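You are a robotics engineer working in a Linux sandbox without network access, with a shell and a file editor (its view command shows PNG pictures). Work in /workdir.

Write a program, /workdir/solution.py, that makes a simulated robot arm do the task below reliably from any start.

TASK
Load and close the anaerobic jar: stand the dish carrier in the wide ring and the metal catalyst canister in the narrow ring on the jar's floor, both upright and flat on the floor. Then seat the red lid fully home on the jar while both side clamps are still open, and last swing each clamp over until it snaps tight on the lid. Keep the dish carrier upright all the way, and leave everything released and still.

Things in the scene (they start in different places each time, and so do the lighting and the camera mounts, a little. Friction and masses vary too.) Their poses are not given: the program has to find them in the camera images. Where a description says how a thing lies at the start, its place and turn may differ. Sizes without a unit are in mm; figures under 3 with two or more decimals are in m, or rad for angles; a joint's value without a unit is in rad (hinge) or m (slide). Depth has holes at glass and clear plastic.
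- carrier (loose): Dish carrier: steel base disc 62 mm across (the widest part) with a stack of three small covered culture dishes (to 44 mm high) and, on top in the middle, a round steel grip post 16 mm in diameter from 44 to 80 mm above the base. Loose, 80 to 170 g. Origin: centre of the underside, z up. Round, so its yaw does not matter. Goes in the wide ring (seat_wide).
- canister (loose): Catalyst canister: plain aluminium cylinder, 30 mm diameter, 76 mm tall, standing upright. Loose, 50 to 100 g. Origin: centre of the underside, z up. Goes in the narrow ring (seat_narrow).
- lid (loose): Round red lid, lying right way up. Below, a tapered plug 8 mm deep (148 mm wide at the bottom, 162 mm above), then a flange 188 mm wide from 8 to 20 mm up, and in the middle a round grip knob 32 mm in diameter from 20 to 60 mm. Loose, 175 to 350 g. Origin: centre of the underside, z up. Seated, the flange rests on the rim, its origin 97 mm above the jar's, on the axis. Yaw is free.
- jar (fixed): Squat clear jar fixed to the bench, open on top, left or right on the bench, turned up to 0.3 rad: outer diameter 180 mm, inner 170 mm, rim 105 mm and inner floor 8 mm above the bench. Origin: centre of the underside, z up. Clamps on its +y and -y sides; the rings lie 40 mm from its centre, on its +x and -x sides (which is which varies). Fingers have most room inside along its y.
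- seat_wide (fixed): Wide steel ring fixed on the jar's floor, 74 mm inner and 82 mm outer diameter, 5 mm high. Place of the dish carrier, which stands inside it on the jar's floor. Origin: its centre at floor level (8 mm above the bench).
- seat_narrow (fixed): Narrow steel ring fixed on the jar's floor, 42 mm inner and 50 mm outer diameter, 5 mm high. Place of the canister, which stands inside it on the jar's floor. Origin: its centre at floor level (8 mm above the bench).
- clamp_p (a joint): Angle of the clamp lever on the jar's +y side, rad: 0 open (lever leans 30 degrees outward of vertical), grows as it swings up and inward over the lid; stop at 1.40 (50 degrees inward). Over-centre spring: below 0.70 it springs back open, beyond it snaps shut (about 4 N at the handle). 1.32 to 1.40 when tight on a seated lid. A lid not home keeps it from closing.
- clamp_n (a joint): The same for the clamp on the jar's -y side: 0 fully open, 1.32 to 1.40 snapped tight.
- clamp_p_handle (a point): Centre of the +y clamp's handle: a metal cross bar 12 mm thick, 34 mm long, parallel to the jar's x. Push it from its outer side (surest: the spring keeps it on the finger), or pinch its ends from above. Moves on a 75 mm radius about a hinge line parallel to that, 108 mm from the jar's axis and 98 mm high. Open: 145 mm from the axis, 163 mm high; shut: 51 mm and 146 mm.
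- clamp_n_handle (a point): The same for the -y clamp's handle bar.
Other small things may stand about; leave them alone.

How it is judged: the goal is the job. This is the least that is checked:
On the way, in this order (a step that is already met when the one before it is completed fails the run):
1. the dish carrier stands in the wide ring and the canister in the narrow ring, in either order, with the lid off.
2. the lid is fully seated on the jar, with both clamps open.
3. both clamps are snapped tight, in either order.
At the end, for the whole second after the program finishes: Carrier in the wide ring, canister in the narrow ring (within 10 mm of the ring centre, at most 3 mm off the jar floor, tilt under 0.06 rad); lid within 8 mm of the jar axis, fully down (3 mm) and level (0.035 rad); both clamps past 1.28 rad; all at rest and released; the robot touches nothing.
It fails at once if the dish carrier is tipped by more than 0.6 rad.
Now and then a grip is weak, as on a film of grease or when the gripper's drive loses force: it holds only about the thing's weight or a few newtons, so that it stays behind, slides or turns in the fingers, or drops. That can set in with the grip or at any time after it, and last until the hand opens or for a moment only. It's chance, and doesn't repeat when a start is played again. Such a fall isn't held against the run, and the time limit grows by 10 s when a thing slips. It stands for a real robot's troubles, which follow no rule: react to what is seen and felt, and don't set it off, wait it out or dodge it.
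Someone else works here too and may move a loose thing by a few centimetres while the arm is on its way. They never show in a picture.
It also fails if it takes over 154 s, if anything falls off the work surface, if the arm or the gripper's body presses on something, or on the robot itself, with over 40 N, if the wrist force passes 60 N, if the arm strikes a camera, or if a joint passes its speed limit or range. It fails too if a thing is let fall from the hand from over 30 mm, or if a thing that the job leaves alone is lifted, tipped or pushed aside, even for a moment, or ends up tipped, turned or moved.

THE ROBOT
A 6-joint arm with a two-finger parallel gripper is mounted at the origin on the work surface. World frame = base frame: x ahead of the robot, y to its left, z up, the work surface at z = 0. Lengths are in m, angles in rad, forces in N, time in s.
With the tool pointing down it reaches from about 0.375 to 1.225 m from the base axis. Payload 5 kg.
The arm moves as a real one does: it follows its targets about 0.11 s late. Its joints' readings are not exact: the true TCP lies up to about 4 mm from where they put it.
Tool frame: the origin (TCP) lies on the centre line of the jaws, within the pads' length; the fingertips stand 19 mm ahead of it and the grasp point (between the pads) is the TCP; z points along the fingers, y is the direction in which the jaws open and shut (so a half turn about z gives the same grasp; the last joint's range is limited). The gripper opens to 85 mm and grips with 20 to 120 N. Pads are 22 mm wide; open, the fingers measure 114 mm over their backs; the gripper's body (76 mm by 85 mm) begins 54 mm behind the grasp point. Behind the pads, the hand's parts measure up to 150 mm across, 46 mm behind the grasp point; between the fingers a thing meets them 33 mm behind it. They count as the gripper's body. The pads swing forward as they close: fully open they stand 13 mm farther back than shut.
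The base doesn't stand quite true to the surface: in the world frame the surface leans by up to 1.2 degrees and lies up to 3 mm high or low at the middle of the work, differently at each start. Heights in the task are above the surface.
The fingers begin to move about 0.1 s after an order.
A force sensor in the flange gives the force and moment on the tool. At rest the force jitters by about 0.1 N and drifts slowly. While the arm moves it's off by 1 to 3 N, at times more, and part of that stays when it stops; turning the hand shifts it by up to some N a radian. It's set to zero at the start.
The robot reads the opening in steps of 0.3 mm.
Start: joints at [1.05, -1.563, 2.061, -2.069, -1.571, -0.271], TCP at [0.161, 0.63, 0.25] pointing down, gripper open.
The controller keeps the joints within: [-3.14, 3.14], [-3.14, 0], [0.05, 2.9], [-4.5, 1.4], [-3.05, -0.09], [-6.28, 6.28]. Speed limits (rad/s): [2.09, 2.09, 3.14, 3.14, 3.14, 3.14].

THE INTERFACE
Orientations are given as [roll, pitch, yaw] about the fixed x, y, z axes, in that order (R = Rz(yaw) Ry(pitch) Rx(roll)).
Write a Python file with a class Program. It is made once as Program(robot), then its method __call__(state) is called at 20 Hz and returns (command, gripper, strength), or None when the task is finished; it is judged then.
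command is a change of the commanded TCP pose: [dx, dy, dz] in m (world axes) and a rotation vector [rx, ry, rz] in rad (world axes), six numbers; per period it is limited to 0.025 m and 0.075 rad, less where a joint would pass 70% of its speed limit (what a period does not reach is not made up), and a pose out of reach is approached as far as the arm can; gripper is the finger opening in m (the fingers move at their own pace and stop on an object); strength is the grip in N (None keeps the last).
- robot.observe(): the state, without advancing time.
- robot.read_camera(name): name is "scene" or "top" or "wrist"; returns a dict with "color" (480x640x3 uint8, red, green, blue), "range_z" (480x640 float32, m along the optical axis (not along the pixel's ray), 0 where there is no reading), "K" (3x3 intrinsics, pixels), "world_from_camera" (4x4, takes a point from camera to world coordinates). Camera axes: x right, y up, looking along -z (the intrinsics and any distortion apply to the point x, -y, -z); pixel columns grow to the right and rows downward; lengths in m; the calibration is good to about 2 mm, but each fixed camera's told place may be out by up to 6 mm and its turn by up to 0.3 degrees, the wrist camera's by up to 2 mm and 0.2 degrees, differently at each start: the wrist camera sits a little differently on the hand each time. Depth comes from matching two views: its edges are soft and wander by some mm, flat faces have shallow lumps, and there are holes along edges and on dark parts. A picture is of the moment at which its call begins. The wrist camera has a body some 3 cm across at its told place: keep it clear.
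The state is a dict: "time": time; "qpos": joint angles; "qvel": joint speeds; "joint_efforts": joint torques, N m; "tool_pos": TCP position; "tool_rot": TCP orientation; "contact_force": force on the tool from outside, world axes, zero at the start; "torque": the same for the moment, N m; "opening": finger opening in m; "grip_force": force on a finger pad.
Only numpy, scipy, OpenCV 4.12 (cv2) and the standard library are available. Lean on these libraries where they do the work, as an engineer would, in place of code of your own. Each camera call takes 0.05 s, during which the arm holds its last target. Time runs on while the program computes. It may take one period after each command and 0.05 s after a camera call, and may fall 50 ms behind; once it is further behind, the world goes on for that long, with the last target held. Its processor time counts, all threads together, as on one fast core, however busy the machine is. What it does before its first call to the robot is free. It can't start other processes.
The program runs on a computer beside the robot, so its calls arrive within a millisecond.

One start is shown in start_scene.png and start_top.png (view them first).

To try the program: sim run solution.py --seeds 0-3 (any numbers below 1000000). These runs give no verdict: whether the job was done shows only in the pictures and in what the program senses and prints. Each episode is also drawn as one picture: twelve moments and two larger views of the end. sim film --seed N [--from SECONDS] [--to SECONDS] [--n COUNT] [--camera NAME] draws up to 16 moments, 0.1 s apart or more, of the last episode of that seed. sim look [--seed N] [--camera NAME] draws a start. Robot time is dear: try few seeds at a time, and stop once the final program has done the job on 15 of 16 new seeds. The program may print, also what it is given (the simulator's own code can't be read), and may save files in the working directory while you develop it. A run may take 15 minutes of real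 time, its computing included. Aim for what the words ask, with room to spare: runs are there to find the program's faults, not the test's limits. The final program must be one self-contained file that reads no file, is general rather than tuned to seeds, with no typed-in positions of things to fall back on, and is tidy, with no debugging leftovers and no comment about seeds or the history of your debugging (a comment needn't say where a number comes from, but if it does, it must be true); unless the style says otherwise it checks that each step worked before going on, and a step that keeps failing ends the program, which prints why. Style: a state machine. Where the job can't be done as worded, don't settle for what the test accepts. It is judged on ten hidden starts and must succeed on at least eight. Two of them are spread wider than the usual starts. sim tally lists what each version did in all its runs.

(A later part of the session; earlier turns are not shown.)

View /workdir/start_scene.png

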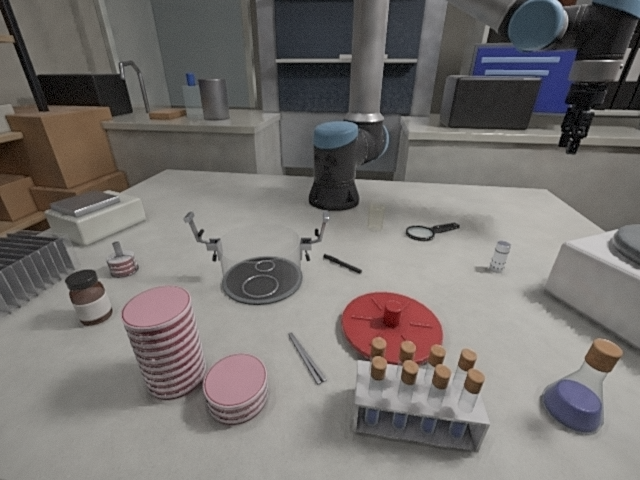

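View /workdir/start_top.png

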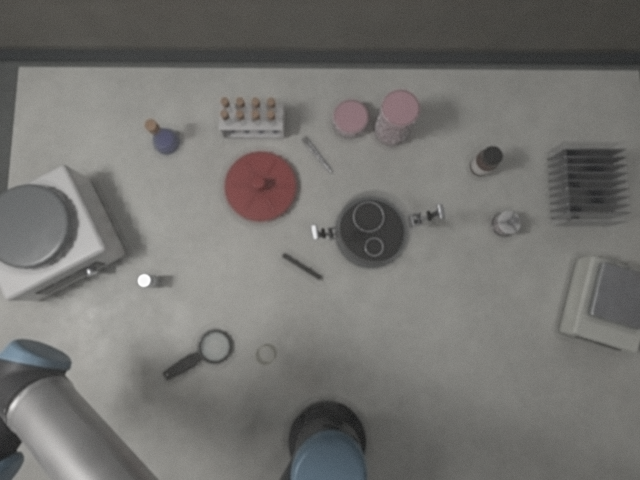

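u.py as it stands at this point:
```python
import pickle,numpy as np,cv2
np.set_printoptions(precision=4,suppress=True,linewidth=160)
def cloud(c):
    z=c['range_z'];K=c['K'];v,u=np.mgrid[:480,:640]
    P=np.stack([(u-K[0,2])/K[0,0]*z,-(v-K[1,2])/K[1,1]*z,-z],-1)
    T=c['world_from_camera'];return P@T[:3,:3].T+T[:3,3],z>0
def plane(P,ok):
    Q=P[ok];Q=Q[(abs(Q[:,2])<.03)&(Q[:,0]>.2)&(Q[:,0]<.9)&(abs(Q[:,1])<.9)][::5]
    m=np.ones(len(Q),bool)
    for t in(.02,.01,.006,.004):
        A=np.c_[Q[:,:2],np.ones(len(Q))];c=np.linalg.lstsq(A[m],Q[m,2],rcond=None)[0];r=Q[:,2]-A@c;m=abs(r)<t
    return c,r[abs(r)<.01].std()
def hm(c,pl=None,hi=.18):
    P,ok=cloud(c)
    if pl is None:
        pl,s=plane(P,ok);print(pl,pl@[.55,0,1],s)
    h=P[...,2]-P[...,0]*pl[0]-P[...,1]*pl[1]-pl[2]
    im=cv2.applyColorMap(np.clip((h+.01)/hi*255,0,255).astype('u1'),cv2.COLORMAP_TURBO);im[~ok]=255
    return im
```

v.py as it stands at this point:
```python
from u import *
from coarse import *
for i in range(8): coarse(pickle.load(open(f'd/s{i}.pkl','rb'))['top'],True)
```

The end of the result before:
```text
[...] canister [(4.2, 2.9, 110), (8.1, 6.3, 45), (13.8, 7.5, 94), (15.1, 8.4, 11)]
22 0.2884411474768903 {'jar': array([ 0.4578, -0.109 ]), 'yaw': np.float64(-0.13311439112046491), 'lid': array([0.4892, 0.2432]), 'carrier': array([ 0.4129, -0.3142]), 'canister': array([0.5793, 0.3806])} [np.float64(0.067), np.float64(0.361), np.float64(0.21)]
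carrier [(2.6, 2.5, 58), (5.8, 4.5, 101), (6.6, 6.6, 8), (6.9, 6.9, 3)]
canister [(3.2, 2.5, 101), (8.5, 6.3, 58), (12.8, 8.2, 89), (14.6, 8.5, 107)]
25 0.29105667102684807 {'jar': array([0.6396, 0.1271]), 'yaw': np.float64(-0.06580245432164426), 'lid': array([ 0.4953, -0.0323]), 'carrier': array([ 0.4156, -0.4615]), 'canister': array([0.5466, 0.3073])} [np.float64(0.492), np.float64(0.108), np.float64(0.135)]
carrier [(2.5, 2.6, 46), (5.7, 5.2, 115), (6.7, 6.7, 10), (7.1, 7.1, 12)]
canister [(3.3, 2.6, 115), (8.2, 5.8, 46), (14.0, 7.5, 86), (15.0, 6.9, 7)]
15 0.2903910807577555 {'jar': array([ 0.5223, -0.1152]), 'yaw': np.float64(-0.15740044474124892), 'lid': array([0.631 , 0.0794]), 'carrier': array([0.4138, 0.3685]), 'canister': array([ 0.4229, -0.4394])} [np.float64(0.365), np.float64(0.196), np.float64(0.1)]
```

```bash
cd /workdir; time sim run ex.py --seeds 1,6; ls d pics
```

```text
seed 1: ran (47.61 s, 0.96 s of it while the program computed)
  peaks (forces smoothed over 0.04 s; joint_speed as a share of its limit): {'wrist_N': 10.11, 'joint_speed': 0.35}
  printed:
    {'jar': array([ 0.59232421, -0.05977886]), 'yaw': np.float64(0.27405761962396613), 'lid': array([0.50815909, 0.25825389]), 'carrier': array([ 0.48380792, -0.29383188]), 'canister': array([0.46929047, 0.39166688])}
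seed 6: ran (45.8 s, 1.15 s of it while the program computed)
  peaks (forces smoothed over 0.04 s; joint_speed as a share of its limit): {'wrist_N': 10.53, 'joint_speed': 0.35}
  printed:
    {'jar': array([0.64017335, 0.12543489]), 'yaw': np.float64(-0.06577064454775394), 'lid': array([ 0.49597799, -0.03171278]), 'carrier': array([ 0.41596027, -0.4614181 ]), 'canister': array([0.54575944, 0.30670097])}
seed 1 drawn, picture: /workdir/pics/film_10_1.png
seed 6 drawn, picture: /workdir/pics/film_10_6.png
2 run
d:
e_592.pkl
e_640.pkl
s0.pkl
s1.pkl
s2.pkl
s3.pkl
s4.pkl
s5.pkl
s6.pkl
s7.pkl

pics:
film_10_1.png
film_10_6.png

real	0m56.483s
user	0m0.029s
sys	0m0.008s
```

```bash
cd /workdir; cat > v.py <<'E'
from u import *
for f in('592','640'):
  o,pl,fr,log=pickle.load(open(f'd/e_{f}.pkl','rb'))
  fr=fr[2:]
  for n,st,c in fr: print(n,st['tool_pos'],st['opening'],st['grip_force'],st['contact_force'],st['torque'])
  idx=[0,1,3,5,6,8,9,10,12,14,15,17]
  im=[fr[i][2]['color'][...,::-1] for i in idx]
  cv2.imwrite(f'c{f}.png',np.vstack([np.hstack(im[i:i+3]) for i in(0,3,6,9)]))
  im=[hm(fr[i][2],pl,.12) for i in idx]
  cv2.imwrite(f'h{f}.png',np.vstack([np.hstack(im[i:i+3]) for i in(0,3,6,9)]))
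for st,p in log[60:220:2]: print(round(st['time'],2),(st['tool_pos']-p)*1e3,round(p[2],4),round(st['opening'],4),round(st['grip_force'],1),st['contact_force'].round(2))
E
python3 v.py
```

View /workdir/c592.png

View /workdir/h592.png

View /workdir/pics/film_10_6.png

```text
canister [0.4693 0.3917 0.2081] 0.085136 0.0 [-7.2941 -0.6399  0.1179] [ 0.0029  0.0379 -0.0105]
canister [0.4693 0.3917 0.1131] 0.084864 0.0 [-7.3544 -0.4712  0.2194] [ 0.0084  0.0366 -0.0097]
canister [0.4693 0.3917 0.0581] 0.084864 0.0 [-6.7663 -0.7532  0.6044] [ 0.0078  0.0337 -0.0145]
canister [0.4695 0.3918 0.0583] 0.02856 59.228405356407166 [-6.8718  0.0021  3.2526] [ 0.1626 -0.0563 -0.0182]
canister [0.4692 0.3916 0.078 ] 0.02856 59.08886432647705 [-6.6445 -0.9084 -1.0865] [ 0.0096  0.0438 -0.0165]
jar [ 0.5923 -0.0598  0.2039] 0.084864 0.0 [-6.7542 -0.3858 -0.0616] [ 0.0205  0.0328 -0.0066]
jar [ 0.5923 -0.0598  0.1439] 0.084864 0.0 [-7.0559 -0.6244  0.6568] [ 0.0172  0.0246 -0.0147]
jar [ 0.5923 -0.0598  0.2039] 0.084864 0.0 [-7.1748 -0.1892 -0.6004] [ 0.0136  0.0437 -0.0045]
jar [ 0.5923 -0.0598  0.2039] 0.084864 0.0 [-1.2407 11.8859 -0.7029] [ 0.079   0.0018 -0.2051]
lid [0.5082 0.2583 0.2068] 0.084864 0.0 [-6.6774 -0.9091  0.5323] [ 0.0114  0.0345 -0.0251]
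lid [0.5082 0.2582 0.0968] 0.084864 0.0 [-6.8457 -0.4408  0.5261] [ 0.0116  0.033  -0.014 ]
lid [0.5081 0.2583 0.0438] 0.084864 0.0 [-7.0407 -0.6209  0.7082] [ 0.0074  0.0342 -0.0223]
lid [0.5085 0.2583 0.0441] 0.030736 59.169339537620544 [-8.0228 -1.4401  6.0884] [0.1557 0.3361 0.0144]
lid [0.508  0.2582 0.0637] 0.030736 59.38283443450928 [-6.9275 -0.4543 -2.2339] [ 0.0125  0.0599 -0.0114]
carrier [ 0.4838 -0.2938  0.205 ] 0.084864 0.0 [-6.9471 -0.1726  0.2349] [ 0.0264  0.0246 -0.001 ]
carrier [ 0.4838 -0.2938  0.115 ] 0.084864 0.0 [-6.8142 -0.423   0.7307] [ 0.0224  0.0195 -0.015 ]
carrier [ 0.4838 -0.2938  0.065 ] 0.084864 0.0 [-6.9391 -0.9071  0.9692] [ 0.014   0.0143 -0.0165]
carrier [ 0.484  -0.294   0.0652] 0.014416 58.375550508499146 [-7.1632  0.1597  5.8821] [ 0.4838  0.2131 -0.0103]
carrier [ 0.4837 -0.2938  0.0849] 0.014416 58.41654360294342 [-7.2129 -1.123  -1.6598] [ 0.0194  0.0408 -0.0174]
canister [0.5458 0.3067 0.2104] 0.084864 0.0 [ 3.2202 -6.477   0.0094] [-0.1797 -0.107   0.2347]
canister [0.5457 0.3067 0.1154] 0.084864 0.0 [ 3.3369 -6.8611  0.4875] [-0.2081 -0.0869  0.2531]
canister [0.5457 0.3067 0.0604] 0.084864 0.0 [ 3.3285 -6.5404  0.3064] [-0.2039 -0.09    0.2489]
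canister [0.546  0.3068 0.0606] 0.028832 59.29318428039551 [ 3.9136 -6.9358  3.0565] [-0.196  -0.2308  0.2472]
canister [0.5457 0.3067 0.0803] 0.028832 59.14769947528839 [ 3.4607 -6.6343 -1.3659] [-0.1707 -0.1118  0.253 ]
jar [0.6402 0.1254 0.2092] 0.084864 0.0 [ 3.4732 -6.6414 -0.3899] [-0.1797 -0.102   0.2387]
jar [0.6402 0.1254 0.1492] 0.084864 0.0 [ 3.3581 -7.0065  0.3847] [-0.1937 -0.0833  0.2583]
jar [0.6402 0.1254 0.2092] 0.084864 0.0 [ 3.455  -6.9049 -0.2936] [-0.1876 -0.1105  0.2628]
jar [0.6402 0.1254 0.2092] 0.084864 0.0 [-8.5797 -4.1012  0.0007] [-0.1156  0.2569  0.1194]
lid [ 0.496  -0.0317  0.2114] 0.084864 0.0 [ 3.6219 -6.5466  0.2448] [-0.1743 -0.1193  0.2583]
lid [ 0.496  -0.0317  0.1014] 0.084864 0.0 [ 3.5761 -6.7627  0.7421] [-0.1962 -0.089   0.2456]
lid [ 0.496  -0.0317  0.0484] 0.084864 0.0 [ 3.5322 -6.9907  0.2617] [-0.1979 -0.1018  0.268 ]
lid [ 0.4963 -0.0318  0.0486] 0.030463999999999998 58.938934206962585 [ 2.8087 -6.7453  6.3836] [0.1476 0.0957 0.2656]
lid [ 0.4958 -0.0316  0.0682] 0.030463999999999998 59.38334047794342 [ 3.5904 -6.8203 -2.0613] [-0.1691 -0.0965  0.2536]
carrier [ 0.416  -0.4614  0.2128] 0.084864 0.0 [ 3.7756 -6.7554  0.1605] [-0.1686 -0.1192  0.2561]
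carrier [ 0.416  -0.4614  0.1228] 0.084864 0.0 [ 3.8554 -7.0789  0.4001] [-0.1914 -0.115   0.2577]
carrier [ 0.416  -0.4614  0.0728] 0.084864 0.0 [ 3.2979 -7.0134  0.4848] [-0.189  -0.101   0.2513]
carrier [ 0.4161 -0.4616  0.073 ] 0.014144 58.640679717063904 [ 2.9785 -7.1758  3.9016] [-0.0322 -0.0746  0.2562]
carrier [ 0.4159 -0.4613  0.0928] 0.014144 58.4434175491333 [ 3.1261 -7.2215 -1.6706] [-0.1682 -0.1238  0.2606]
4.25 [-0.008   0.0092 -0.0016] 0.2104 0.0849 0.0 [ 3.28 -6.47 -0.12]
4.4 [0.0163 0.0034 7.4778] 0.2029 0.0851 0.0 [ 3.25 -6.07  0.65]
4.5 [ 0.2953  0.0993 24.2602] 0.1826 0.0851 0.0 [ 3.49 -7.52  2.03]
4.6 [ 0.5148  0.1623 36.9149] 0.1561 0.0851 0.0 [ 3.02 -7.82  2.61]
4.7 [ 0.5322  0.1578 38.386 ] 0.1318 0.0851 0.0 [ 2.91 -7.18  2.3 ]
4.8 [ 0.2357  0.0636 27.6464] 0.1173 0.0849 0.0 [ 4.74 -6.9   0.2 ]
4.9 [-0.2052 -0.0725 10.0732] 0.1154 0.0849 0.0 [ 3.86 -5.97 -2.32]
5.0 [-0.3935 -0.134   1.657 ] 0.1154 0.0849 0.0 [ 3.7  -6.87 -0.63]
5.1 [-0.182  -0.0561  0.1012] 0.1154 0.0849 0.0 [ 3.56 -6.91  0.27]
5.2 [-0.0472 -0.0142 -0.0184] 0.1154 0.0849 0.0 [ 3.3  -7.02  0.48]
5.3 [-0.0201  0.0023  1.0956] 0.1143 0.0849 0.0 [ 3.34 -6.86  0.49]
5.45 [0.0619 0.0237 8.9896] 0.1059 0.0849 0.0 [ 3.65 -7.1   1.32]
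5.55 [ 0.27    0.0908 18.371 ] 0.0918 0.0851 0.0 [ 3.71 -7.38  3.14]
5.65 [ 0.3019  0.0984 22.6973] 0.0765 0.0849 0.0 [ 3.63 -6.15  1.5 ]
5.75 [ 0.1836  0.0578 19.94  ] 0.0648 0.0849 0.0 [ 2.27 -6.51  0.89]
5.85 [-0.0425 -0.0142 10.8307] 0.0604 0.0849 0.0 [ 2.96 -7.56 -0.41]
5.95 [-0.2443 -0.0808  2.6479] 0.0604 0.0849 0.0 [ 3.75 -6.26 -0.48]
6.05 [-0.187  -0.0652  0.2847] 0.0604 0.0849 0.0 [ 3.29 -6.76  0.53]
6.15 [-0.0731 -0.0188 -0.0171] 0.0604 0.0849 0.0 [ 3.15 -6.44  0.68]
6.25 [-0.0256 -0.0059 -0.0191] 0.0604 0.0849 0.0 [ 3.49 -6.88  0.5 ]
6.4 [-0.0067  0.0064 -0.009 ] 0.0604 0.0849 0.0 [ 3.18 -6.81  0.46]
6.5 [0.0008 0.0034 0.0013] 0.0604 0.0794 0.0 [ 3.27 -6.74  0.22]
6.6 [-0.0084 -0.001  -0.006 ] 0.0604 0.0658 0.0 [ 3.47 -6.35  0.63]
6.7 [-0.0056  0.0056 -0.0021] 0.0604 0.0511 0.0 [ 3.48 -6.77  0.2 ]
6.8 [0.0114 0.0223 0.01  ] 0.0604 0.0356 0.0 [ 3.68 -6.8   0.6 ]
6.9 [0.2578 0.056  0.2329] 0.0604 0.0288 59.3 [ 3.56 -6.82  4.19]
7.0 [0.2506 0.0535 0.2208] 0.0604 0.0288 59.3 [ 3.61 -6.73  3.21]
7.1 [0.2558 0.0557 0.2243] 0.0604 0.0288 59.3 [ 3.62 -6.81  3.13]
7.2 [0.254  0.0463 0.2178] 0.0604 0.0288 59.3 [ 3.77 -6.68  3.12]
7.3 [0.2524 0.0586 0.2221] 0.0604 0.0288 59.3 [ 3.58 -6.87  3.25]
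7.4 [0.2586 0.0536 0.2183] 0.0604 0.0288 59.3 [ 3.98 -6.83  3.35]
7.5 [0.266  0.053  0.2311] 0.0604 0.0288 59.3 [ 3.59 -6.74  2.99]
7.6 [ 0.2535  0.053  -0.1828] 0.0608 0.0288 59.3 [ 3.91 -6.94  3.06]
7.75 [ 0.1192  0.0227 -3.1345] 0.0638 0.0288 59.2 [ 3.63 -6.79 -0.72]
7.85 [-0.146  -0.0439 -6.7179] 0.069 0.0288 59.1 [ 3.32 -6.56 -0.9 ]
7.95 [-0.1562 -0.0461 -8.3381] 0.0745 0.0288 59.1 [ 3.38 -7.37 -0.92]
8.05 [-0.0887 -0.0247 -7.3268] 0.0788 0.0288 59.1 [ 3.47 -7.17 -1.54]
8.15 [-0.0214  0.0013 -4.0166] 0.0804 0.0288 59.1 [ 2.97 -7.06 -0.43]
8.25 [ 0.04    0.0221 -1.0109] 0.0804 0.0288 59.1 [ 3.97 -6.68 -1.68]
8.35 [ 0.0027  0.0128 -0.169 ] 0.0804 0.0288 59.1 [ 3.41 -7.02 -1.18]
8.45 [-0.053  -0.0029 -0.069 ] 0.0804 0.0288 59.1 [ 3.66 -6.73 -1.2 ]
8.55 [-0.0715 -0.0112 -0.0738] 0.0804 0.0288 59.1 [ 3.33 -7.06 -1.58]
8.7 [-0.0708 -0.0126  1.4271] 0.0789 0.0288 59.1 [ 3.73 -6.8  -0.92]
8.8 [-0.0148  0.0136  4.7731] 0.0748 0.0288 59.1 [ 3.44 -6.59 -0.94]
8.9 [0.0261 0.0237 7.3232] 0.0695 0.0288 59.1 [ 3.19 -7.37 -0.22]
9.0 [-0.0077  0.0083  7.6152] 0.0647 0.0288 59.1 [ 3.88 -6.15  0.13]
9.1 [-0.0584 -0.0127  5.4819] 0.0618 0.0288 59.1 [ 3.55 -6.98 -0.6 ]
9.2 [-0.1412 -0.0345  1.9612] 0.0614 0.0288 59.1 [ 3.33 -7.48 -0.46]
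9.3 [-0.1714 -0.0464  0.255 ] 0.0614 0.0288 59.1 [ 3.46 -7.54 -0.56]
9.4 [-0.1133 -0.022  -0.0455] 0.0614 0.0288 59.1 [ 3.68 -7.8  -0.47]
9.5 [-0.0849 -0.0135 -0.0781] 0.0614 0.0288 59.1 [ 3.93 -8.04 -0.3 ]
9.6 [-0.0736 -0.0116 -0.0633] 0.0614 0.0288 59.1 [ 3.98 -7.67 -0.53]
9.7 [-0.0795 -0.0183 -0.0697] 0.0614 0.0288 59.1 [ 3.93 -7.63 -0.62]
9.8 [-0.0148  0.0041 -0.0155] 0.0614 0.0419 0.0 [ 3.93 -7.74  0.68]
9.9 [-0.0102  0.0045 -0.0123] 0.0614 0.0568 0.0 [ 3.42 -7.24  0.61]
10.0 [-0.0028 -0.0001  0.0019] 0.0614 0.071 0.0 [ 3.62 -7.53  0.29]
10.1 [-0.0101  0.0024 -0.0078] 0.0614 0.084 0.0 [ 3.54 -7.42  0.7 ]
10.2 [-0.0007  0.0062 -0.0017] 0.0614 0.0849 0.0 [ 3.59 -7.62  0.51]
10.3 [-0.0023 -0.0041 -0.003 ] 0.0614 0.0849 0.0 [ 3.75 -7.65  0.56]
10.4 [-0.0053  0.006  -0.0004] 0.0614 0.0849 0.0 [ 3.5  -7.5   0.84]
10.5 [-0.0088 -0.004  -0.0122] 0.0614 0.0849 0.0 [ 3.76 -7.59  0.63]
10.6 [-0.0028  0.0031 -1.4314] 0.0628 0.0849 0.0 [ 3.61 -7.41  0.65]
10.7 [ -0.1043  -0.0302 -11.9248] 0.0739 0.0849 0.0 [ 3.92 -7.76 -0.57]
10.8 [ -0.3207  -0.1006 -26.2407] 0.0945 0.0849 0.0 [ 3.4  -7.45 -2.92]
10.9 [ -0.2741  -0.1026 -37.6662] 0.1214 0.0849 0.0 [ 3.72 -8.26 -0.1 ]
11.0 [ -0.0407  -0.0327 -43.4702] 0.1504 0.0849 0.0 [ 3.8  -6.91  0.5 ]
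11.1 [  0.2171   0.0428 -42.6399] 0.1773 0.0849 0.0 [ 2.26 -6.8   0.19]
11.2 [  0.3959   0.1098 -35.2775] 0.1978 0.0849 0.0 [ 5.4  -7.35  0.21]
11.3 [  0.4666   0.147  -22.5319] 0.209 0.0849 0.0 [ 2.66 -7.78  0.76]
11.4 [ 0.4603  0.1523 -7.7885] 0.2104 0.0849 0.0 [ 3.09 -6.49  1.54]
11.5 [ 0.3684  0.1266 -1.167 ] 0.2104 0.0849 0.0 [ 3.45 -6.97  0.25]
11.6 [ 0.1291  0.0491 -0.0652] 0.2104 0.0849 0.0 [ 3.28 -6.91 -0.53]
11.7 [0.0252 0.0157 0.0176] 0.2104 0.0849 0.0 [ 3.79 -6.82 -0.36]
11.8 [-0.4851  0.9324  0.0133] 0.2104 0.0849 0.0 [ 4.07 -6.89 -0.21]
11.9 [-4.0408  7.7357  0.0506] 0.2103 0.0849 0.0 [ 2.68 -6.31 -0.12]
12.0 [-9.1248 17.4721  0.1183] 0.2103 0.0849 0.0 [ 2.08 -6.28  0.3 ]
12.1 [-13.8298  26.5986   0.178 ] 0.2101 0.0849 0.0 [ 2.19 -5.84  0.63]
12.2 [-17.4453  33.6874   0.2246] 0.21 0.0849 0.0 [ 3.2  -5.53  1.1 ]
12.3 [-19.6393  38.0875   0.2552] 0.2098 0.0849 0.0 [ 4.02 -6.52  1.25]
12.4 [-20.2316  39.3904   0.2743] 0.2096 0.0849 0.0 [ 2.93 -5.89  1.65]
```

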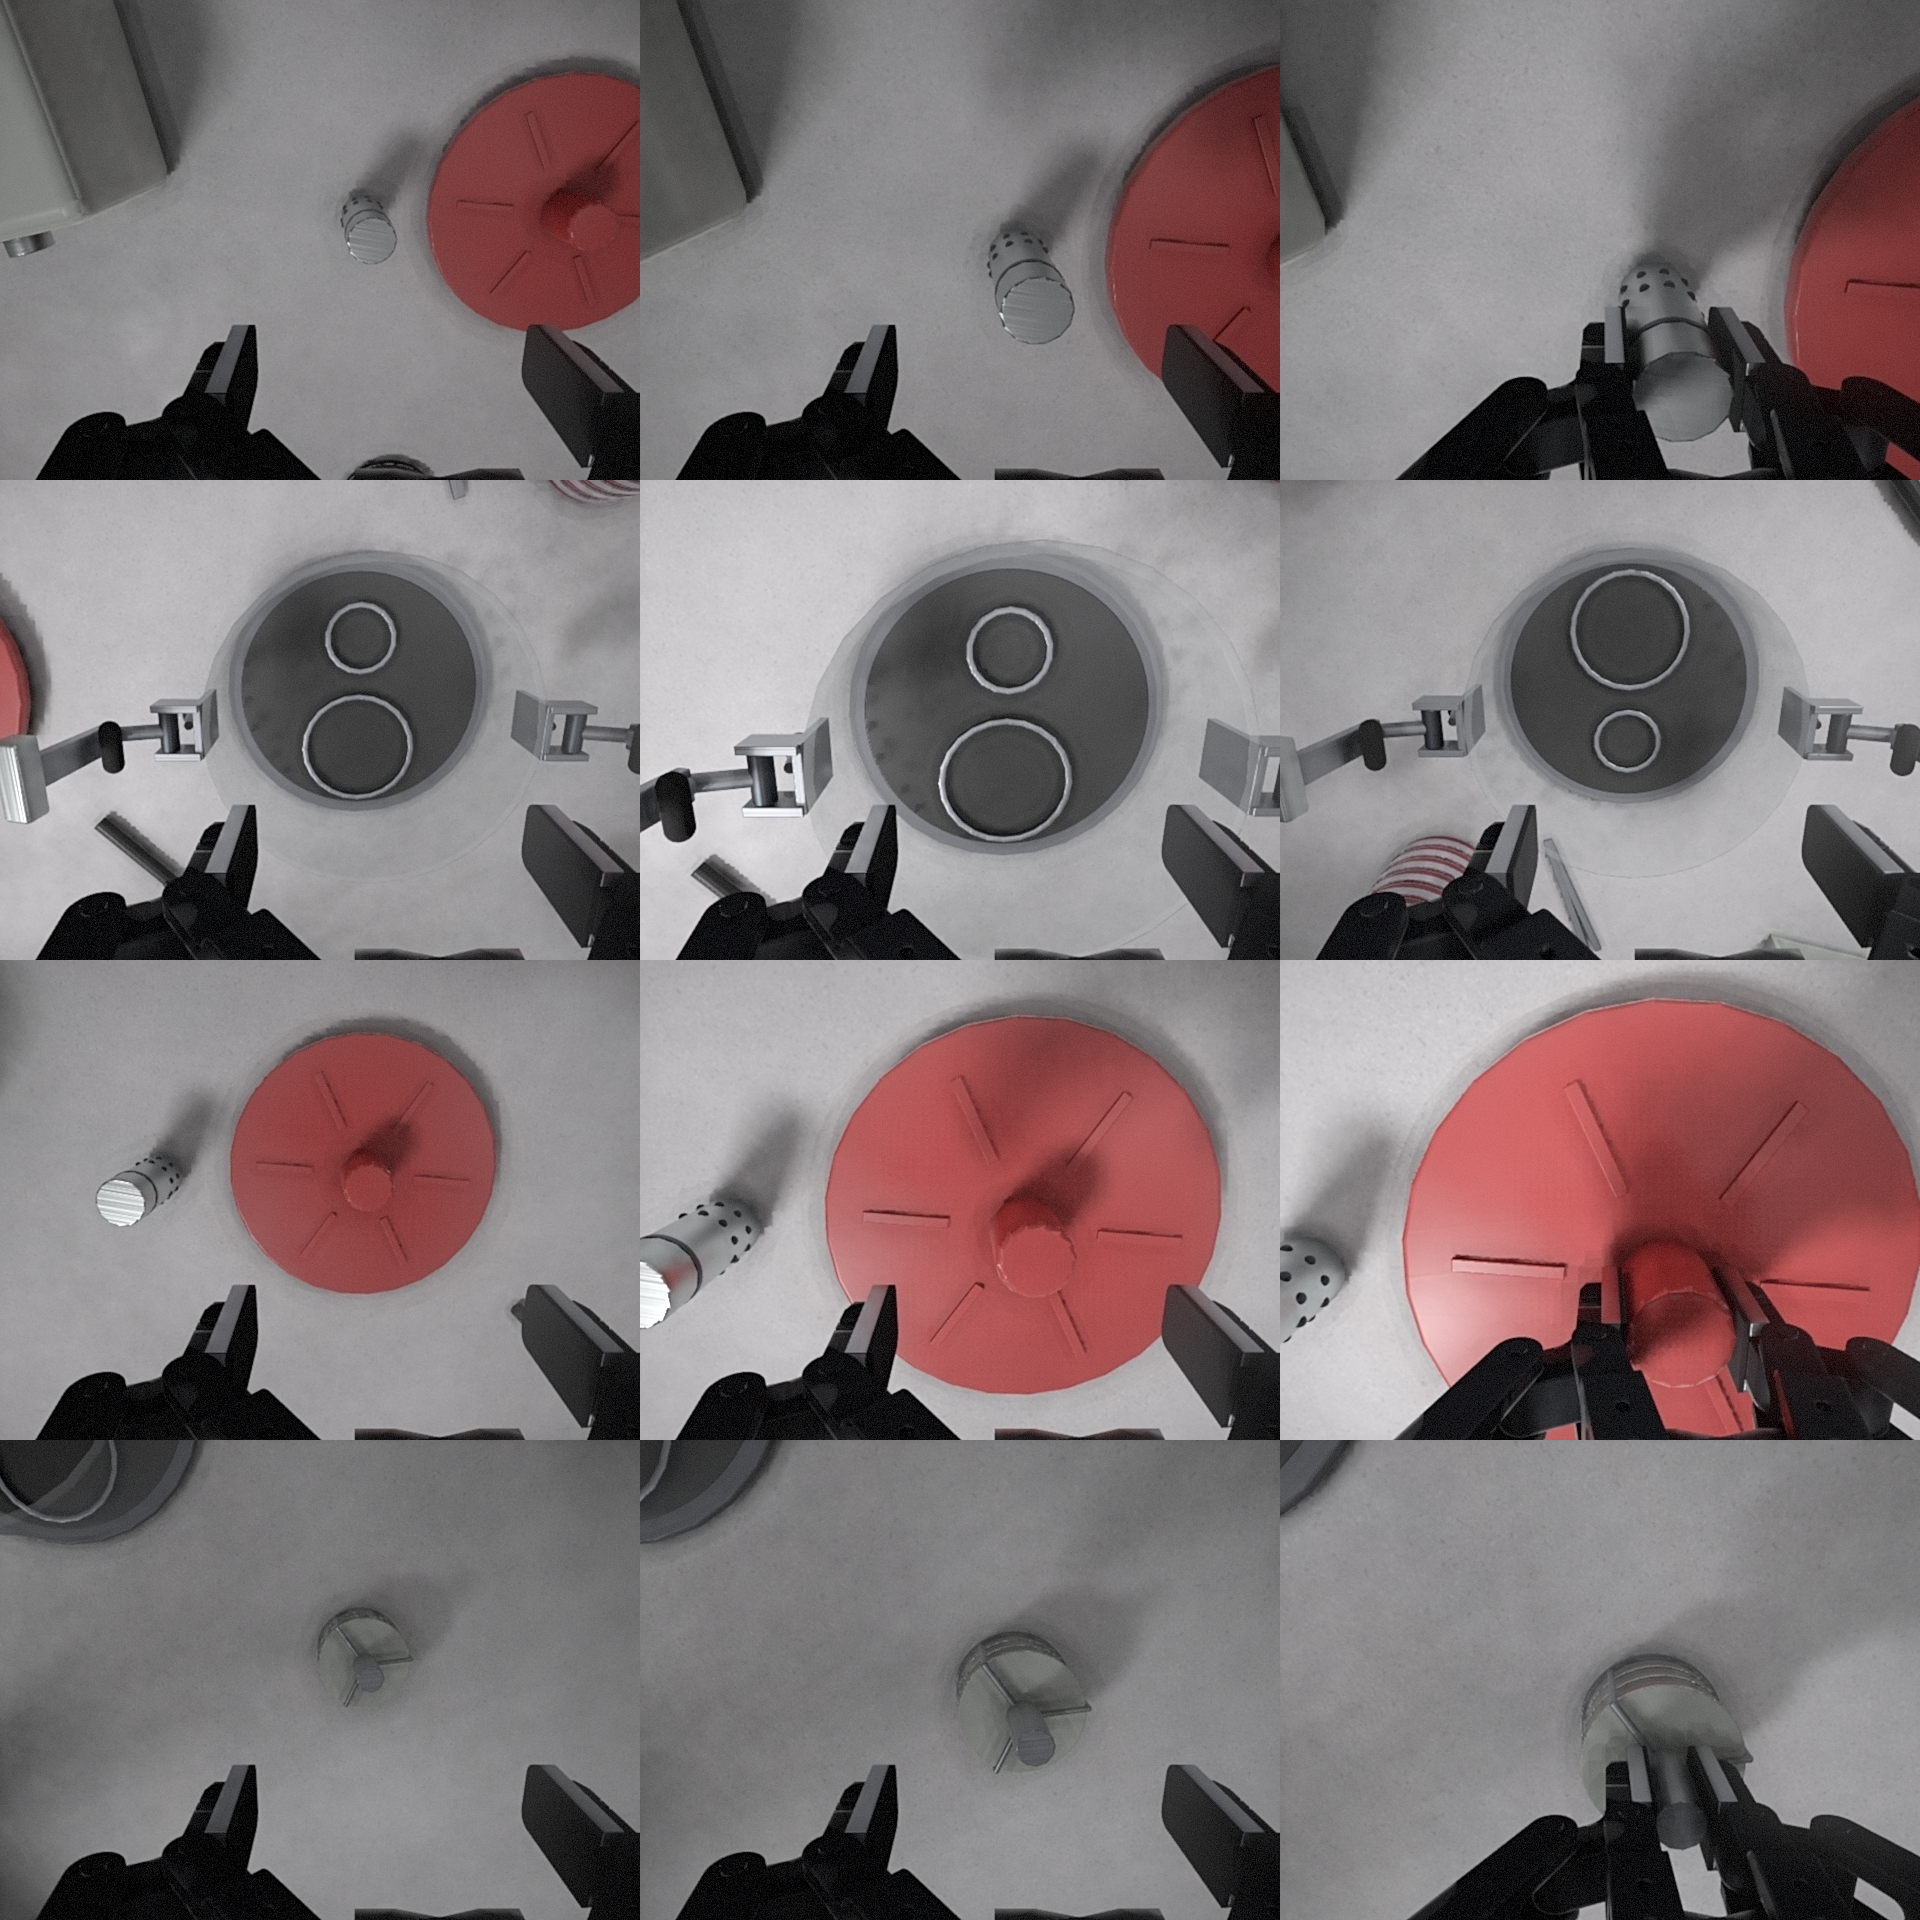

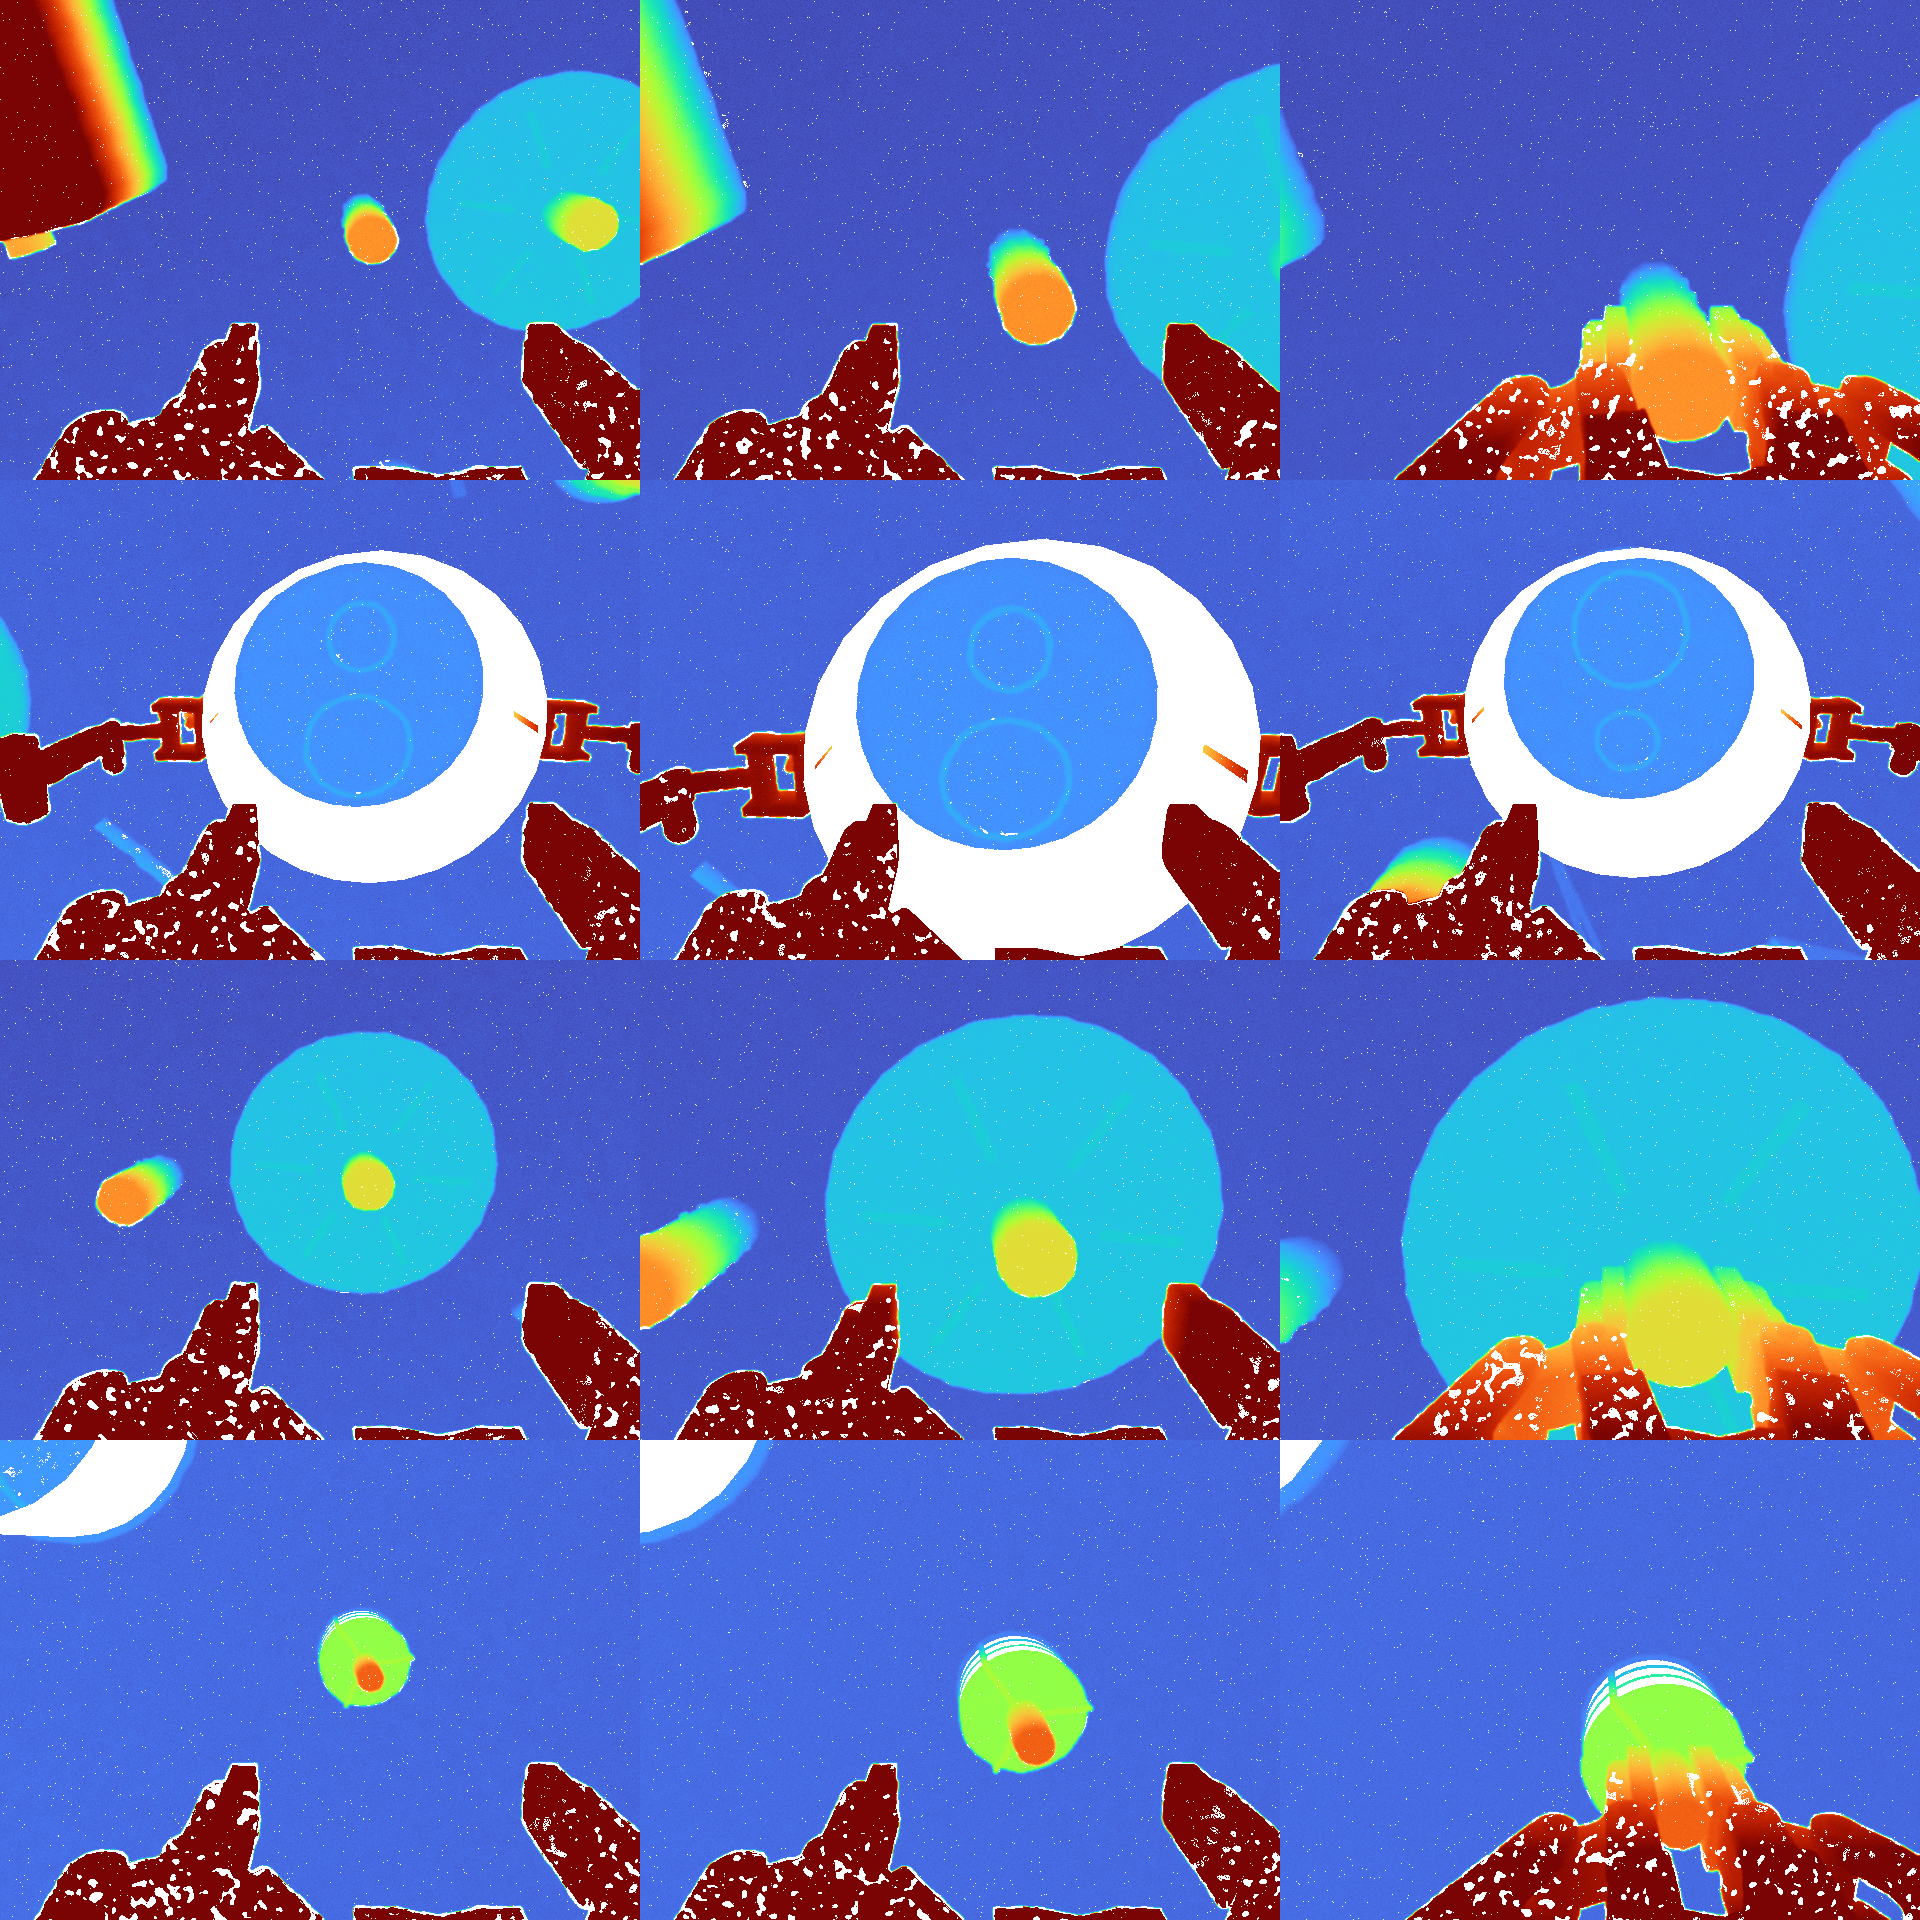

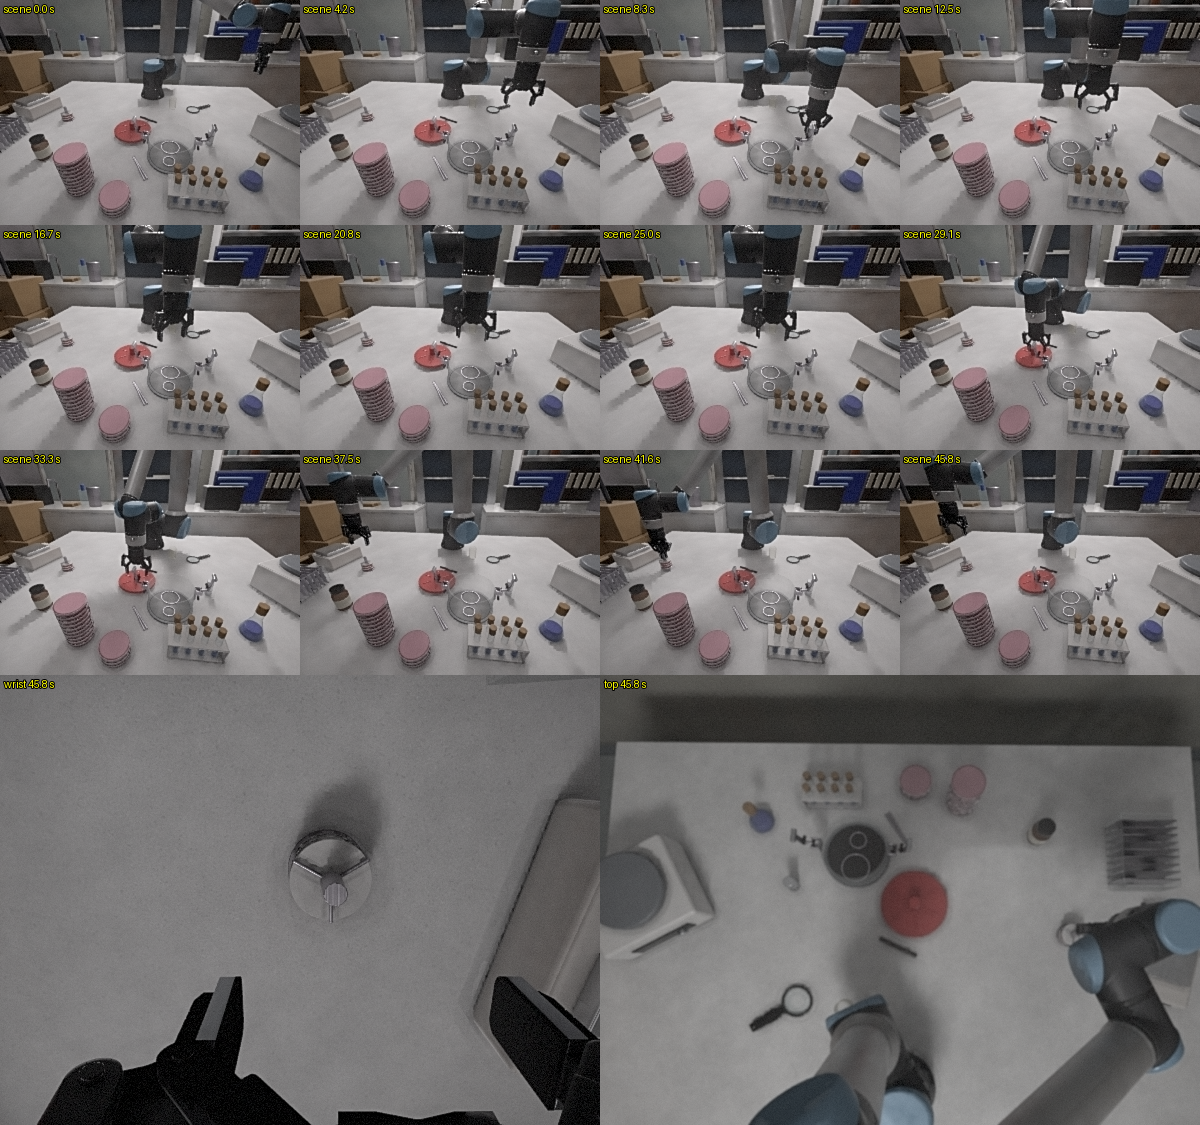

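```bash
cd /workdir; cat > v.py <<'E'
from u import *
from scipy.spatial.transform import Rotation as R
from scipy import ndimage
H={'canister':.076,'carrier':.08,'lid':.06}
def circ(p):
    s=np.linalg.lstsq(np.c_[2*p,np.ones(len(p))],(p*p).sum(1),rcond=None)[0];return np.r_[s[:2],np.sqrt(s[2]+s[:2]@s[:2])]
for f in('592','640'):
  o,pl,fr,log=pickle.load(open(f'd/e_{f}.pkl','rb'))
  print(pl, 'top frame diff', np.std((fr[0][2]['range_z']-fr[1][2]['range_z'])[(fr[0][2]['range_z']>0)&(fr[1][2]['range_z']>0)].clip(-.02,.02)))
  for n,st,c in fr[2:]:
    P,ok=cloud(c);tp=st['tool_pos']
    h0=P[...,2]-P[...,:2]@pl[:2]-pl[2]
    p,s=plane(P,ok&(abs(h0-np.median(h0[ok&(abs(h0)<.012)]))<.004));h=P[...,2]-P[...,:2]@p[:2]-p[2]
    r=np.linalg.norm(P[...,:2]-tp[:2],axis=-1)
    if n!='jar':
        m=ok&(r<.005);top=np.percentile(h[m],70);m=ok&(r<.025)&(abs(h-top)<.002)
        ex=(round(top*1e3,1),(P[m].mean(0)-tp)*1e3)
    else:
        L,_=ndimage.label(ok);l=np.bincount(L[ok&(r<.03)&(h<.02)]).argmax();m=ndimage.binary_fill_holes(L==l);e=m&~ndimage.binary_erosion(m)&ok
        ex=(np.median(h[L==l]).round(4),(circ(P[e][:,:2])-np.r_[tp[:2],0])*1e3)
    print(n,tp,p[:2],round(1e3*p@np.r_[tp[:2],1],1),round(s*1e3,2),*ex)
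# hand shape
im=np.zeros((600,1800,3),'u1')
for k,i in enumerate((2,6,20)):
  n,st,c=fr[i];P,ok=cloud(c);Q=(P[ok]-st['tool_pos'])@R.from_euler('xyz',st['tool_rot']).as_matrix();Q=Q[Q[:,2]<.022]
  print(st['opening'])
  for z in range(20,-70,-6):
    q=Q[abs(Q[:,2]*1e3-z)<3]*1e3
    if len(q)>30: print(z,len(q),np.percentile(q[:,0],[1,99]).round(1),np.percentile(q[:,1],[.5,99.5]).round(1))
E
python3 v.py
```

```text
[-0.0184  0.0041  0.0051] top frame diff 0.0050562965
canister [0.4693 0.3917 0.2081] [-0.0251 -0.0005] -0.6 0.76 76.6 [  -0.6526   -5.7144 -132.5826]
canister [0.4693 0.3917 0.1131] [-0.0252 -0.0006] -0.6 0.69 76.5 [  0.3336  -5.702  -37.5464]
canister [0.4693 0.3917 0.0581] [-0.0253 -0.0008] -0.5 0.66 76.4 [ 0.9486 -5.457  17.4391]
canister [0.4695 0.3918 0.0583] [-0.0254 -0.0008] -0.6 0.66 76.4 [ 0.4038  0.1282 17.3189]
canister [0.4692 0.3916 0.078 ] [-0.0252 -0.0007] -0.5 0.68 96.1 [ 0.4266  0.2906 17.3197]
jar [ 0.5923 -0.0598  0.2039] [-0.0225  0.0045] -2.1 0.78 0.0083 [-1.9972 -3.3679 89.3257]
jar [ 0.5923 -0.0598  0.1439] [-0.0228  0.0044] -2.1 0.72 0.001 [-29.1461  21.8595 148.0488]
jar [ 0.5923 -0.0598  0.2039] [-0.0226  0.0045] -2.1 0.78 0.0083 [-1.9942 -3.3724 89.3289]
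jar [ 0.5923 -0.0598  0.2039] [-0.0203  0.0048] -2.1 0.84 0.0083 [-0.2057 -5.1757 89.097 ]
lid [0.5082 0.2583 0.2068] [-0.0247  0.0012] -1.1 0.76 60.6 [   2.9381   -4.0422 -147.8534]
lid [0.5082 0.2582 0.0968] [-0.025   0.0011] -1.1 0.7 60.6 [  3.9374  -4.343  -37.8246]
lid [0.5081 0.2583 0.0438] [-0.0253  0.0007] -1.0 0.7 60.5 [ 4.5088 -4.228  15.1859]
lid [0.5085 0.2583 0.0441] [-0.025  0.001] -1.1 0.7 60.6 [ 2.9389  1.7948 14.9381]
lid [0.508  0.2582 0.0637] [-0.0251  0.001 ] -1.0 0.7 80.1 [ 2.9395  1.822  14.8989]
carrier [ 0.4838 -0.2938  0.205 ] [-0.0196  0.0061] -0.0 0.75 80.4 [   1.9904   -3.0033 -125.0223]
carrier [ 0.4838 -0.2938  0.115 ] [-0.0197  0.0061] 0.0 0.68 80.2 [  2.406   -3.5618 -34.957 ]
carrier [ 0.4838 -0.2938  0.065 ] [-0.0198  0.0061] 0.0 0.68 79.9 [ 2.5897 -3.8843 15.0224]
carrier [ 0.484  -0.294   0.0652] [-0.0198  0.0061] 0.0 0.68 80.6 [ 2.2675  1.6472 15.0435]
carrier [ 0.4837 -0.2938  0.0849] [-0.0196  0.0061] 0.0 0.66 100.2 [ 2.4668  1.4381 15.0197]
[-0.0139 -0.0008  0.0082] top frame diff 0.004583099
canister [0.5458 0.3067 0.2104] [-0.0225  0.0057] 3.5 0.76 76.5 [   0.6045    4.1941 -130.88  ]
canister [0.5457 0.3067 0.1154] [-0.0226  0.0057] 3.5 0.7 76.4 [  1.5051   3.9042 -35.8573]
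canister [0.5457 0.3067 0.0604] [-0.0227  0.0055] 3.5 0.69 76.3 [ 2.2425  3.9484 19.117 ]
canister [0.546  0.3068 0.0606] [-0.0228  0.0054] 3.5 0.69 76.4 [ 2.6027 -2.1775 18.9645]
canister [0.5457 0.3067 0.0803] [-0.0226  0.0055] 3.5 0.69 96.1 [ 2.692  -2.0316 18.9551]
jar [0.6402 0.1254 0.2092] [-0.0202  0.0069] 1.8 1.11 0.008 [-4.2573  6.1486 89.349 ]
jar [0.6402 0.1254 0.1492] [-0.022   0.0056] 1.9 1.06 0.003 [ -7.2755  33.806  140.4999]
jar [0.6402 0.1254 0.2092] [-0.0201  0.0068] 1.8 1.11 0.008 [-4.2583  6.107  89.3661]
jar [0.6402 0.1254 0.2092] [-0.0177  0.0067] 1.7 1.07 0.0081 [-4.5011  7.7644 89.0592]
lid [ 0.496  -0.0317  0.2114] [-0.0199  0.0096] 3.0 0.75 20.6 [   1.4522    4.8865 -188.1975]
lid [ 0.496  -0.0317  0.1014] [-0.0202  0.0097] 3.0 0.74 20.5 [  1.5247   4.6189 -78.1861]
lid [ 0.496  -0.0317  0.0484] [-0.0201  0.0097] 3.0 0.72 20.3 [  1.6193   4.355  -25.2358]
lid [ 0.4963 -0.0318  0.0486] [-0.0203  0.0097] 3.0 0.74 60.6 [ 2.993  -1.1999 14.4289]
lid [ 0.4958 -0.0316  0.0682] [-0.0198  0.0099] 3.0 0.74 80.0 [ 2.9757 -1.2084 14.3615]
carrier [ 0.416  -0.4614  0.2128] [-0.0153  0.0111] 2.8 0.76 80.5 [   2.4757    5.7112 -129.9922]
carrier [ 0.416  -0.4614  0.1228] [-0.0155  0.0114] 2.8 0.7 80.2 [  2.4482   5.4359 -39.9219]
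carrier [ 0.416  -0.4614  0.0728] [-0.0155  0.0115] 2.8 0.68 80.2 [ 2.604   5.0017 10.0269]
carrier [ 0.4161 -0.4616  0.073 ] [-0.0155  0.0113] 2.8 0.68 80.5 [ 3.7339 -1.4784 10.0028]
carrier [ 0.4159 -0.4613  0.0928] [-0.0155  0.0114] 2.9 0.67 100.2 [ 3.7716 -0.5477 10.01  ]
0.084864
20 40 [-55.9   1.2] [-87.2  75.8]
14 56 [-51.2   5.3] [-105.3   84. ]
8 110 [-42.   8.] [-115.1   80.4]
2 533 [-28.8  11.1] [-99.8  74.2]
-4 1265 [-20.4  12. ] [-58.3  59.6]
-10 1676 [-16.7  12.2] [-75.2  62.4]
-16 1947 [-18.3  12.3] [-91.5  59. ]
-22 2309 [-13.6  12.2] [-83.9  56.6]
-28 2186 [-15.5  12.3] [-77.3  54.8]
-34 2555 [-9.8 12.7] [-83.6  49.4]
-40 1832 [-4.5 14.5] [-78.3  46.4]
-46 4502 [ 0.2 14.4] [-74.4  42.2]
-52 3905 [ 2.7 17.4] [-73.7  35.7]
-58 4584 [ 9.3 18.4] [-71.7  33.4]
-64 2174 [15.4 18.7] [-40.4  29.9]
0.028832
20 748 [-54.6 102.7] [-28.1  64.9]
14 938 [-40.2 101.9] [-41.5  64.1]
8 1208 [-29.2  14.9] [-27.2  36.4]
2 1400 [-26.5  15.4] [-38.6  45.2]
-4 1872 [-26.2  15.4] [-27.9  62.6]
-10 2042 [-18.9  15.3] [-45.   43.7]
-16 6201 [-13.9  15.2] [-30.8  36.7]
-22 4839 [-12.1  13.3] [-37.6  47.3]
-28 2798 [-15.5  14.4] [-46.7  53.7]
-34 5755 [-9.3 14.3] [-47.7  48.9]
-40 8059 [-7.4 13.4] [-49.2  48. ]
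-46 3302 [-0.1 17.5] [-54.1  42.1]
-52 4875 [ 5.1 18.4] [-55.9  27.5]
-58 5585 [ 9.4 18.5] [-56.6  24.5]
-64 2522 [15.3 18.7] [-22.4  23.2]
0.014144
20 344 [-52.5   9.6] [-30.3  88.3]
14 568 [-47.1  11.6] [-25.3  51.9]
8 991 [-28.9  12.1] [-29.4  67.4]
2 1202 [-36.8  12.2] [-36.9  64.3]
-4 1407 [-26.1  12.2] [-43.5  56.6]
-10 3075 [-14.5  12. ] [-27.7  52.9]
-16 1171 [-24.3  12.2] [-55.9  62. ]
-22 1674 [-18.9  13.4] [-50.3  57. ]
-28 3262 [-14.4  14.5] [-44.1  49.3]
-34 6147 [-9.2 14.3] [-41.5  44.8]
-40 7398 [-7.5 13.4] [-46.1  43.9]
-46 3841 [ 0.3 17.6] [-50.3  41.7]
-52 5445 [ 5.3 18.4] [-52.9  38.9]
-58 5364 [ 9.4 18.5] [-54.4  21.4]
-64 2621 [15.7 18.6] [-19.4  20.3]
```

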